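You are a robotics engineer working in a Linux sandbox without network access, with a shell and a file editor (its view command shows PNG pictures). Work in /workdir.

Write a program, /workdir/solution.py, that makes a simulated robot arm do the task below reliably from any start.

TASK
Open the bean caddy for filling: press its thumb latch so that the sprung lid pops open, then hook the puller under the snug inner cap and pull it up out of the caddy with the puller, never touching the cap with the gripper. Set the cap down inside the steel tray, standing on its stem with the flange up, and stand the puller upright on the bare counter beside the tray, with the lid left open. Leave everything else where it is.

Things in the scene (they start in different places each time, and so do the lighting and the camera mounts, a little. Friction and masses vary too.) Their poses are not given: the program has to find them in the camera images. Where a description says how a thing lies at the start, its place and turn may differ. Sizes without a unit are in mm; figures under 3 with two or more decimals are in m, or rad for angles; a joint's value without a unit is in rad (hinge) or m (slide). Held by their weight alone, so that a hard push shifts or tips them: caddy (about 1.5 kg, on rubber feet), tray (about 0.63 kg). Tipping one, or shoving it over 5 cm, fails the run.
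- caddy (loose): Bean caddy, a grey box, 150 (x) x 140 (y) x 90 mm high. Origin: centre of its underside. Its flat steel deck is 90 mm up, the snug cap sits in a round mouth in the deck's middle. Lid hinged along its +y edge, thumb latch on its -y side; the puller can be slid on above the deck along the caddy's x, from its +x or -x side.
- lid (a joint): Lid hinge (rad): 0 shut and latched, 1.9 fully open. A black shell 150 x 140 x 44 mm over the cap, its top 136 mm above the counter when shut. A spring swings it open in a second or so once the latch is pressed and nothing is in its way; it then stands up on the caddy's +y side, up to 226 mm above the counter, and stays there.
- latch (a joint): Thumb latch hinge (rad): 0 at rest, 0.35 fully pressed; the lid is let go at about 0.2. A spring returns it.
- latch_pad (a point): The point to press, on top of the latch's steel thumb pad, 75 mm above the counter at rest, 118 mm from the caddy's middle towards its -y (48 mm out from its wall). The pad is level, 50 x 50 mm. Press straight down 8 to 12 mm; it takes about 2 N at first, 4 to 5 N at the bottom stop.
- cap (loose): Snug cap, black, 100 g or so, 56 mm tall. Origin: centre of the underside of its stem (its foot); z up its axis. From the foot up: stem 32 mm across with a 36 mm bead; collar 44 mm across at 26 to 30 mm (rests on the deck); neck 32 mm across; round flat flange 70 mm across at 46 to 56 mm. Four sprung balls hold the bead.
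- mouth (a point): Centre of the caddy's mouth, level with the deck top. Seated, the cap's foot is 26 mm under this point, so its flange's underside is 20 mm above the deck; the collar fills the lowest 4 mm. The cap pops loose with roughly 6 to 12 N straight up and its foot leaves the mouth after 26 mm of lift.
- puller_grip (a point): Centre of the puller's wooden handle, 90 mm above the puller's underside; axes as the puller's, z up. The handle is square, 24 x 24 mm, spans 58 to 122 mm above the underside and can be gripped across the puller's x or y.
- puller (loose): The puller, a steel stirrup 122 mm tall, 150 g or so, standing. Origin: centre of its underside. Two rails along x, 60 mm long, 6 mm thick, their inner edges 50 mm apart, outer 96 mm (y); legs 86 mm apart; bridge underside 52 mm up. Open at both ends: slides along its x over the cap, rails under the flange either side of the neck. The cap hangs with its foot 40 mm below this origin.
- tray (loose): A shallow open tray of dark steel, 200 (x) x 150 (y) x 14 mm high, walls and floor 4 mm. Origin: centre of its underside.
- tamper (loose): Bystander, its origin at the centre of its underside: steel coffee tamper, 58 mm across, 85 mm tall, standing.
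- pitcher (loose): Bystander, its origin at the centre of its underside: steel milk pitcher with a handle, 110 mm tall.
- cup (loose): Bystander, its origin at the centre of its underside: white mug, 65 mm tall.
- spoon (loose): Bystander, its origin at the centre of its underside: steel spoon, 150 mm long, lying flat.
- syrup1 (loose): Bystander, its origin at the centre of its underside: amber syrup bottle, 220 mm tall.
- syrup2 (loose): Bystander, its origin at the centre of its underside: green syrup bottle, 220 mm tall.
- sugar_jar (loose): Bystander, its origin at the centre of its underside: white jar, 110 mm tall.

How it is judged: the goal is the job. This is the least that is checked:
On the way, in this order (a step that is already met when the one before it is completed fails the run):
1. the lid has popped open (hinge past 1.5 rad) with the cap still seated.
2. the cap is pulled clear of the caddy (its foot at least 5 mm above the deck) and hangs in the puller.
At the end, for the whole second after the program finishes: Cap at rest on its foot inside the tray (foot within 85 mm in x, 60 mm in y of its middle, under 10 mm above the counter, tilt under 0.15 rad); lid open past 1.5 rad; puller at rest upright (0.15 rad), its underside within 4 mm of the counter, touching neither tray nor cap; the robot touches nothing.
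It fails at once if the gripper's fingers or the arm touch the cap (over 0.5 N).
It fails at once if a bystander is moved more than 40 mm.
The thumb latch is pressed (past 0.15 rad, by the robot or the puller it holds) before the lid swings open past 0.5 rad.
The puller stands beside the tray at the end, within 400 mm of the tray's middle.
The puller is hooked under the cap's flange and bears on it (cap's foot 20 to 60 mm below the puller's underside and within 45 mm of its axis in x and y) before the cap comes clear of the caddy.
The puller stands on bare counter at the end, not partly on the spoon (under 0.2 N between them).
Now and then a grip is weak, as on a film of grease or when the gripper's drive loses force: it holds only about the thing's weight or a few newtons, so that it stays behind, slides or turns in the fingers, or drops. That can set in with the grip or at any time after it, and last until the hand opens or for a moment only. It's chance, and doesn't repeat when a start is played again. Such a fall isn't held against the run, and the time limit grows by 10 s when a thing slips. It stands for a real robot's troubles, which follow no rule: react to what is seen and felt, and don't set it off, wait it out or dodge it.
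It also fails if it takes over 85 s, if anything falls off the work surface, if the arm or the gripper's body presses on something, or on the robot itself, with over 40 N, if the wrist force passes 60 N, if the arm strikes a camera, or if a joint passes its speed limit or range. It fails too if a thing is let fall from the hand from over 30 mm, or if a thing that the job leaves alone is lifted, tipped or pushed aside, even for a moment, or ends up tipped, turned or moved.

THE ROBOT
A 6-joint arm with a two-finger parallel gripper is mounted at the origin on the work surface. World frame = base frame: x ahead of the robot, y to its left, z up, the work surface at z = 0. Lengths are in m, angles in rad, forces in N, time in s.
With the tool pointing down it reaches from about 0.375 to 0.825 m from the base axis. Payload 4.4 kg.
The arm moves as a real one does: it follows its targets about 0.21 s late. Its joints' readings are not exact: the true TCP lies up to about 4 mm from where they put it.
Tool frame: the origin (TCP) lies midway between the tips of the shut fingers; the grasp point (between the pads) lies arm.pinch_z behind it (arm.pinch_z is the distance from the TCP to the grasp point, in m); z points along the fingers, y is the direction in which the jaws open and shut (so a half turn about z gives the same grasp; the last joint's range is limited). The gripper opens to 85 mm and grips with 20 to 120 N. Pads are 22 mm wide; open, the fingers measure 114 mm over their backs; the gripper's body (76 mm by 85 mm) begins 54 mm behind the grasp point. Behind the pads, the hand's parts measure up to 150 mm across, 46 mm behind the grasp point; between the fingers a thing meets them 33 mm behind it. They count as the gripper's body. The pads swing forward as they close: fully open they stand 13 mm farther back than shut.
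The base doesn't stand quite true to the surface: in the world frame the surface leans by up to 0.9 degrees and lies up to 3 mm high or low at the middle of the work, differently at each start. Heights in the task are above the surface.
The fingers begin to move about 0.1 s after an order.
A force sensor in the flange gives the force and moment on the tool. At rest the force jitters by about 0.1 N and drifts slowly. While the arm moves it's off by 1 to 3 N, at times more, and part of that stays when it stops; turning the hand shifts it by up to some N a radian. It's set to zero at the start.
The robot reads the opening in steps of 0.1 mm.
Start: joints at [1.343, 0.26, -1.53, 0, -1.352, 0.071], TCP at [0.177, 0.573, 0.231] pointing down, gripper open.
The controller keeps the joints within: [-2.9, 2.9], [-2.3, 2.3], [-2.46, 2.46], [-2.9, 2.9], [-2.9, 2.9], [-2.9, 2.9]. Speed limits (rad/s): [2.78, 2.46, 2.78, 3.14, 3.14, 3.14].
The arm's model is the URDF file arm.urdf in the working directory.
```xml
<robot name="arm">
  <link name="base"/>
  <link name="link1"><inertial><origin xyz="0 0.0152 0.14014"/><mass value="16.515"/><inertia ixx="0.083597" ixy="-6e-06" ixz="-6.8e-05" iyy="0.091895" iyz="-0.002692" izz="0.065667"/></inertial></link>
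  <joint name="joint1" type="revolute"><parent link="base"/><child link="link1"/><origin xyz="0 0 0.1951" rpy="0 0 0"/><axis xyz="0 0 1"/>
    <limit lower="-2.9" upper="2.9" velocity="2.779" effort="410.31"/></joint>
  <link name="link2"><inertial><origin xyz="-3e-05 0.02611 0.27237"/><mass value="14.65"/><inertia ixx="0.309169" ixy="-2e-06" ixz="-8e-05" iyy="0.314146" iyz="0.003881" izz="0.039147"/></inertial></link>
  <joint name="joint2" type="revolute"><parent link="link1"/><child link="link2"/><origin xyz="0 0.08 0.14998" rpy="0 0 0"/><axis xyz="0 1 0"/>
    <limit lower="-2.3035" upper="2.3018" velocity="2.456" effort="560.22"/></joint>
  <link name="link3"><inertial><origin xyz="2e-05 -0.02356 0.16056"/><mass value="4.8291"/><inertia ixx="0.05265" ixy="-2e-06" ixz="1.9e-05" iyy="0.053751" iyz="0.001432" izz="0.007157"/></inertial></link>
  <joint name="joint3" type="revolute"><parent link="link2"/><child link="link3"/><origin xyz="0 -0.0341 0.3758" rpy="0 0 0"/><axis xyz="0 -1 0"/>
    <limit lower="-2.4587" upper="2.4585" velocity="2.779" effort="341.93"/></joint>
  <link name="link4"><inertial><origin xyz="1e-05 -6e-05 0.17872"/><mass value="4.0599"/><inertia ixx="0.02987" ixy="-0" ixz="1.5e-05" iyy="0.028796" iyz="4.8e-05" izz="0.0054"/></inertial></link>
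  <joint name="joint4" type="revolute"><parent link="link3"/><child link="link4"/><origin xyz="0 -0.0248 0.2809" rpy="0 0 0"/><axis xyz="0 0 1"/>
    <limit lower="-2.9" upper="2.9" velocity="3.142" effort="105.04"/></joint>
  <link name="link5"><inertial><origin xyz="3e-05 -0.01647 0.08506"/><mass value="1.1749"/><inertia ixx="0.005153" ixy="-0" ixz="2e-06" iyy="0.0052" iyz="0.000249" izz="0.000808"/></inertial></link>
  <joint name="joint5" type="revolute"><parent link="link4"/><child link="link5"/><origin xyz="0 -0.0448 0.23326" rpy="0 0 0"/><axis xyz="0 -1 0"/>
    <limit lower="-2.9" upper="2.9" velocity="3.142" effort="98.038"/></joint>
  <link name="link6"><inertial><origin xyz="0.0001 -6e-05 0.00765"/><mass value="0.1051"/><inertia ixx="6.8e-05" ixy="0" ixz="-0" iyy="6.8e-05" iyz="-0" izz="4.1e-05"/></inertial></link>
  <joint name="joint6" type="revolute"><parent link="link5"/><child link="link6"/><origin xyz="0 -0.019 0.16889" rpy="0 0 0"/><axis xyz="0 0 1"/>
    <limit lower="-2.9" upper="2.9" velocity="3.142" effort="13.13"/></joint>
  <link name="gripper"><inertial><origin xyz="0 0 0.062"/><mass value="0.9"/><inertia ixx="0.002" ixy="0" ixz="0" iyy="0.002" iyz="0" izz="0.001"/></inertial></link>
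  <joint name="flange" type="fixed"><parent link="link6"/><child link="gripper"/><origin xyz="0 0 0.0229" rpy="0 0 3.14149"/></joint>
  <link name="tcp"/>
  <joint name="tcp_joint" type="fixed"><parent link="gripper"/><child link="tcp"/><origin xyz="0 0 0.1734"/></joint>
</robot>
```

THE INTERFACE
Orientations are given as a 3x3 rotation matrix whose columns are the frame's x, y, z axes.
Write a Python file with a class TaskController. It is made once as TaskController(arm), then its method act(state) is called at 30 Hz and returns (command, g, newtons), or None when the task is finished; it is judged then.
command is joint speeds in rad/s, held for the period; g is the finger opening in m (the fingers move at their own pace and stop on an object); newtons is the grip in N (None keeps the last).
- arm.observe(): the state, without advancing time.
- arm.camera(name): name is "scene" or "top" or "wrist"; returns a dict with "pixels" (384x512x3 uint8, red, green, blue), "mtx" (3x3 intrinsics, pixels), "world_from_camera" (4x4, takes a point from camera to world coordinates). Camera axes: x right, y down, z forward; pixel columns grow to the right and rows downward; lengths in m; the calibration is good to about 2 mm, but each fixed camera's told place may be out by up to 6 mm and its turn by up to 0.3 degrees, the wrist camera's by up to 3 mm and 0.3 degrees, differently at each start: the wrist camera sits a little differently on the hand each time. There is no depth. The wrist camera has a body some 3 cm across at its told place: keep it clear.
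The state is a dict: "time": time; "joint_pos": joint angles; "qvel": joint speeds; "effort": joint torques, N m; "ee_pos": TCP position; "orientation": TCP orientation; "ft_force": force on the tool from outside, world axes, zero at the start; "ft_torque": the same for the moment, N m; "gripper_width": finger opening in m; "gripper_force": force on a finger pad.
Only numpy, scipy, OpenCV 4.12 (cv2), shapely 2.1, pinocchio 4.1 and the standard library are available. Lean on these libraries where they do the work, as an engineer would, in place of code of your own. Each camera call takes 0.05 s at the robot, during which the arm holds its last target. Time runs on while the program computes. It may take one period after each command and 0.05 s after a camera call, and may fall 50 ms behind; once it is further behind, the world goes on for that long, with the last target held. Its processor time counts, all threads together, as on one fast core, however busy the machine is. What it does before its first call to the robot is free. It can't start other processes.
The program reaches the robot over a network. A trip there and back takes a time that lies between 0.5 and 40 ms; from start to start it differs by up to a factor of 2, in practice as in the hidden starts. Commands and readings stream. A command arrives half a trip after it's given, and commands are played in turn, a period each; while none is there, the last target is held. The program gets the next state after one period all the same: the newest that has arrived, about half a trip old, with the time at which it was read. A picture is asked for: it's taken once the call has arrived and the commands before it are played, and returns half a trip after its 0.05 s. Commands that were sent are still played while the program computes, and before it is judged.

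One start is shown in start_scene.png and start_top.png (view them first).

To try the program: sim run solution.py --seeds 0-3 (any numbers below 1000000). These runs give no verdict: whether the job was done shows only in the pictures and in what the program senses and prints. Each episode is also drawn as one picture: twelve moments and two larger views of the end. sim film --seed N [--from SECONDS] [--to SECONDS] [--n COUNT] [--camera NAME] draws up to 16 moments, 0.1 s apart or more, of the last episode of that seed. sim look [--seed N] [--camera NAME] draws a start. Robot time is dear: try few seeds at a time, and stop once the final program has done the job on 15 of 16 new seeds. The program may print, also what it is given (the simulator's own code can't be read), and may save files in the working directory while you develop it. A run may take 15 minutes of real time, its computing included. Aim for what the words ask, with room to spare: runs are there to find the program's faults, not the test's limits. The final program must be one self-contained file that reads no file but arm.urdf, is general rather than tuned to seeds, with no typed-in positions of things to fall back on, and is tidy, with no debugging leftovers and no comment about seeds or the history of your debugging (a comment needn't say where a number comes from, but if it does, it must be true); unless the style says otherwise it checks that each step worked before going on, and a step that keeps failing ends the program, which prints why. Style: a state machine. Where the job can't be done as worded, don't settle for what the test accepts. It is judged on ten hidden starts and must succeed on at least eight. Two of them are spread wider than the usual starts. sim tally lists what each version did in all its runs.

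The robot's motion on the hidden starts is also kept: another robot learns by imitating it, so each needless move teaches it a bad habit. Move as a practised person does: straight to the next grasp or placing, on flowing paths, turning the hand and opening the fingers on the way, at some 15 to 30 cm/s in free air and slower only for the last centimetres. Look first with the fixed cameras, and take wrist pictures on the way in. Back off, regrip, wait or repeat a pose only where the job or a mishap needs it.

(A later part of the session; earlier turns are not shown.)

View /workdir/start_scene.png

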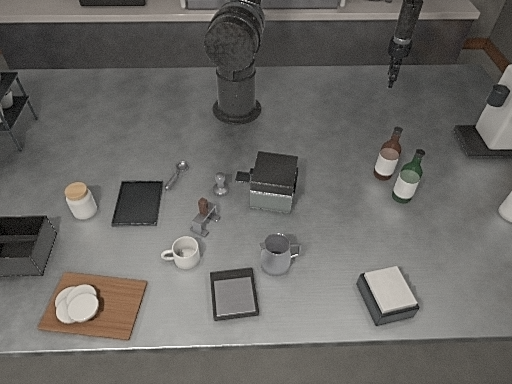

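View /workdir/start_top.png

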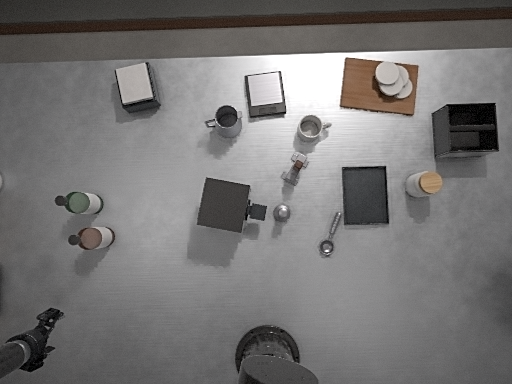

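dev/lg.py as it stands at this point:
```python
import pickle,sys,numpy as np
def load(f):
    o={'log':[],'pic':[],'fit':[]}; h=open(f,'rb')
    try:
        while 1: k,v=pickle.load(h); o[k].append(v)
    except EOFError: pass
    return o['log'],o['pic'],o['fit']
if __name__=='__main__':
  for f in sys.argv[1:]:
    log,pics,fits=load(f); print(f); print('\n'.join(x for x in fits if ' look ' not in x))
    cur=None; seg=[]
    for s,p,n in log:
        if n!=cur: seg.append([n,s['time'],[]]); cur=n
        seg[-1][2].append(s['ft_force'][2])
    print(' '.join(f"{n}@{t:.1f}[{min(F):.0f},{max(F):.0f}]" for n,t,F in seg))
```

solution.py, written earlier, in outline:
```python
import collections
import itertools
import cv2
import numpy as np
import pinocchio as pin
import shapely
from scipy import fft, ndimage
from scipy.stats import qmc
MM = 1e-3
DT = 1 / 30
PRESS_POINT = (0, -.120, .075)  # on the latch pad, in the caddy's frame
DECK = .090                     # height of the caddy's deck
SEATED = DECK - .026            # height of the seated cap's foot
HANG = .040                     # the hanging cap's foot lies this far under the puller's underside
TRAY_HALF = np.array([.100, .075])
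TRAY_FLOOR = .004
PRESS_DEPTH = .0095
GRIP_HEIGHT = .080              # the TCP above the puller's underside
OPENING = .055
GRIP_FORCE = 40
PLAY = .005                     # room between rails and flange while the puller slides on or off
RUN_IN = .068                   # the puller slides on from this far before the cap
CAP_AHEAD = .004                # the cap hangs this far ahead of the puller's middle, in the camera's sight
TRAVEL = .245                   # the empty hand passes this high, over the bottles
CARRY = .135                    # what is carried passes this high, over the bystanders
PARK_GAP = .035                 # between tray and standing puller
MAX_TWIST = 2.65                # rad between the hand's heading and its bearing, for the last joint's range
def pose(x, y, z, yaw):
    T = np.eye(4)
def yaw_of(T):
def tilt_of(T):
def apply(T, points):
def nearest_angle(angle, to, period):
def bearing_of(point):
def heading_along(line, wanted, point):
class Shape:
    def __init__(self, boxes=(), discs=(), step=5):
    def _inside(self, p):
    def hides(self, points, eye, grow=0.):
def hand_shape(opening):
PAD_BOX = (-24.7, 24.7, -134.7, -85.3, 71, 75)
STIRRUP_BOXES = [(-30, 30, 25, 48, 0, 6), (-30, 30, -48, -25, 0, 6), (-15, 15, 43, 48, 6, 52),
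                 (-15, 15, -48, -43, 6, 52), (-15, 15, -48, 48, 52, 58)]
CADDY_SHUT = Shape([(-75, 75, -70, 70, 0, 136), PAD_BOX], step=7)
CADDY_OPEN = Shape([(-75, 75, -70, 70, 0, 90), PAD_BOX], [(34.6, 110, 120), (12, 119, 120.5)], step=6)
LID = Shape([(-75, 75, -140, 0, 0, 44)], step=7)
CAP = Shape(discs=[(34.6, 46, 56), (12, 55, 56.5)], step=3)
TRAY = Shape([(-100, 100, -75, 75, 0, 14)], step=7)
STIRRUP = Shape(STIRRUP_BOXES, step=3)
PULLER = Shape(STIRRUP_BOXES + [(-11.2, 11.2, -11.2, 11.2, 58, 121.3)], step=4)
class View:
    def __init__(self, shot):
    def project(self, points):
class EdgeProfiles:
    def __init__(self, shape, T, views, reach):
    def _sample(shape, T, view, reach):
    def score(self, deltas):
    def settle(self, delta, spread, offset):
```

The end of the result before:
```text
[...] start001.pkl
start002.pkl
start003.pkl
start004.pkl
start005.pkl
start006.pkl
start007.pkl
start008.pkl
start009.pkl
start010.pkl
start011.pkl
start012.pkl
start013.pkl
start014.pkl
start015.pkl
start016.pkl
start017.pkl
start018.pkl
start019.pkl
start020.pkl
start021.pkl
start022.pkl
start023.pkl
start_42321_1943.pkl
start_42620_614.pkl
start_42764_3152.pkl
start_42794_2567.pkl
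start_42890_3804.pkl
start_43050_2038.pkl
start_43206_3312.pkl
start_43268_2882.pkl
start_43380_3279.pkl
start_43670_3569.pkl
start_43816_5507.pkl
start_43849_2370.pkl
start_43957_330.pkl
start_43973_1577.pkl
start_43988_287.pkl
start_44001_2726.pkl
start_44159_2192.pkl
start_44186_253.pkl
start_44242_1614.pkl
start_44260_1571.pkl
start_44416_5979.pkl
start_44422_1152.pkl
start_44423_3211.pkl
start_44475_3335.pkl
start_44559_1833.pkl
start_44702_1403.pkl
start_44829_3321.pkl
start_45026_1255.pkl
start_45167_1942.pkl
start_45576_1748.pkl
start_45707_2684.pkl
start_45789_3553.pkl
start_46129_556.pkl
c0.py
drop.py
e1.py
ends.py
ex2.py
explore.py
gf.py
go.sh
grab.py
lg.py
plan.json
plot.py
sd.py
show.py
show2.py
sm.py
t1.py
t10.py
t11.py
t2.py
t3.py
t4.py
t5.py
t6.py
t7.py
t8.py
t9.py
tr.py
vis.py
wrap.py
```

```bash
cd /workdir && cat > dev/t12.py <<'E'
import sys,glob; sys.path.insert(0,'dev'); sys.path.insert(0,'.')
import numpy as np, cv2, solution as S, time
from lg import load
from solution import *
hands=hand_shape(.023)
def mk(p,e):
    v=View(p); v.hand=v.T@np.linalg.inv(e['camera_mount']); v.blockers=[(hands,v.hand),(PULLER,v.hand@e['held'])]; return v
def face(R,step=.001):
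    g=np.arange(-R,R,step); x,y=np.meshgrid(g,g); k=np.hypot(x,y)<R
    return np.c_[x[k],y[k],np.full(k.sum(),.056)]
def new(ref,view,in_hand,track,R):
    F=face(R)
    def vis(v):
        p=apply(v.hand@in_hand,F); keep=np.ones(len(p),bool)
        for b,at in v.blockers:
            back=np.linalg.inv(at); keep&=~b.hides(apply(back,p),apply(back,v.eye),.003)
        return keep
    F=F[vis(ref)&vis(view)]
    hanging=view.hand@in_hand
    track=np.vstack([track,hanging[:3,3]]); steps=np.arange(len(track))
    pts=np.transpose([np.interp(np.linspace(0,steps[-1],60),steps,v) for v in track.T])
    def samp(v,p): return cv2.remap(cv2.GaussianBlur(np.log(v.grey),(0,0),1),v.project(p).astype(np.float32),None,cv2.INTER_LINEAR)
    a=samp(ref,apply(ref.hand@in_hand,F)[None])[0]
    b=samp(view,(F@hanging[:3,:3].T)[None]+pts[:,None])
    c=np.corrcoef(a,b)[0,1:]
    return pts[c.argmax()],c.max(),len(F)
if __name__=='__main__':
  for f in sorted(glob.glob('data/s4*.pkl')):
    log,pics,fits=load(f); P=[p for p in pics if p[0]=='set_down']
    if len(P)<2 or 'camera_mount' not in P[1][4]: continue
    e=P[1][4]; in_hand=e['held']@e['hanging']; ref=mk(P[0][2],e); t0=P[0][3]['time']; out=[]
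    for _,c,p,st,e2 in P[1:5]:
        if not np.allclose(e2['hanging'],e['hanging']): break
        v=mk(p,e2)
        tr=[(pin.SE3(np.array(s['orientation']),np.array(s['ee_pos'])).homogeneous@in_hand)[:3,3] for s,_,_ in log if t0<=s['time']<=st['time']]
        h=v.hand@in_hand
        o=left_behind_at(v,h,tr)
        r=[new(ref,v,in_hand,tr,R) for R in (.02,.04)]
        out.append(f"dz{1000*(v.hand[2,3]-ref.hand[2,3]):5.1f}: {1000*(o[2]-h[2,3]):4.1f} "+' '.join(f"{1000*(x[0][2]-h[2,3]):4.1f}({x[1]:.2f})" for x in r))
    print(f[6:-4].ljust(11),r[0][2],' | '.join(out))
E
python3 dev/t12.py
```

```text
4186_15_1   486 dz-14.5: -0.0  0.0(1.00) -0.0(1.00) | dz-18.1:  0.0  0.0(1.00)  0.0(1.00) | dz-22.1:  2.3  2.8(0.97)  1.8(0.95) | dz-24.3:  4.6  5.2(0.97)  3.4(0.93)
4186_15_2   447 dz-14.5:  0.0  0.0(1.00)  0.0(1.00) | dz-18.1:  0.0  0.1(1.00)  0.1(0.99) | dz-22.1:  2.5  3.0(0.98)  2.2(0.95) | dz-24.3:  4.9  5.3(0.98)  3.4(0.92)
4344_155_0  525 dz-12.7:  3.1  0.1(0.99)  0.1(0.99)
4355_54_0   525 dz-12.5: -0.0  0.4(1.00) -0.0(0.97) | dz-16.2:  5.5  8.3(0.98) 10.2(0.93)
4378_413_0  525 dz-11.9:  1.3  1.2(1.00)  0.6(0.99) | dz-14.4:  3.4  3.6(1.00)  3.0(0.98)
4407_218_2  603 dz-14.7: -0.0 -0.0(0.95)  0.5(0.96) | dz-18.5: -0.0  1.4(0.94)  1.4(0.95) | dz-22.4:  4.9  4.7(0.92)  5.3(0.92) | dz-20.4: -7.5  0.0(0.75)  0.0(0.87)
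4424_160_1  295 dz-11.7: -0.0 -0.0(0.89)  0.4(0.96) | dz-15.3:  2.4  2.1(0.86)  2.8(0.92) | dz-17.7:  4.0  7.8(0.81)  5.4(0.90)
4441_108_0  486 dz-12.3:  0.0  5.8(0.95)  1.7(0.98) | dz-16.0:  5.3 10.3(0.94)  4.7(0.96)
4458_268_1  525 dz-14.7:  0.0  0.8(0.94)  0.0(0.95) | dz-18.3:  5.8  3.7(0.91)  2.2(0.93)
4482_332_0  525 dz-13.2:  2.9  3.0(1.00)  2.4(0.98)
4482_50_1   447 dz-14.2: -0.0  0.2(0.97) -0.0(0.93) | dz-17.7:  2.8  3.2(0.96)  3.7(0.88)
4530_323_0  525 dz-13.5:  0.0  0.0(0.94)  0.4(0.96) | dz-17.1:  2.8  3.6(0.93)  2.8(0.94)
4533_318_2  525 dz-12.1: -0.0  0.9(0.98)  0.9(0.96) | dz-15.6:  5.4  6.1(0.98)  6.5(0.93)
4534_87_0   525 dz-12.4: -0.0 -0.0(0.99)  0.1(0.98) | dz-15.9:  0.0  0.0(0.96)  0.0(0.96) | dz-19.5:  3.3  3.0(0.96)  2.6(0.94)
4643_230_0  486 dz-12.7: -0.0  0.0(0.93) -0.0(0.96) | dz-16.2:  4.0  3.2(0.92)  3.7(0.94)
4643_230_1  486 dz-12.6:  0.0  0.0(0.94)  0.7(0.96) | dz-16.2:  3.2  2.5(0.92)  3.3(0.94)
4688_358_1  525 dz-12.9:  0.0  2.2(0.97)  0.7(0.94) | dz-16.7:  2.6  2.7(0.96)  2.7(0.92)
4755_178_0  486 dz-12.5:  0.0  2.8(0.96)  2.8(0.96) | dz-16.1:  3.7  5.6(0.95)  2.9(0.95)
4799_90_1   486 dz-12.2:  0.0  0.7(0.96)  0.4(0.96) | dz-15.8:  0.0  2.9(0.93)  2.2(0.93) | dz-19.4: 10.1  9.8(0.85)  3.0(0.90)
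4807_84_1   486 dz-13.4: -0.0 -0.0(0.96)  0.0(0.95) | dz-17.3:  2.7  2.8(0.94)  2.8(0.91)
```

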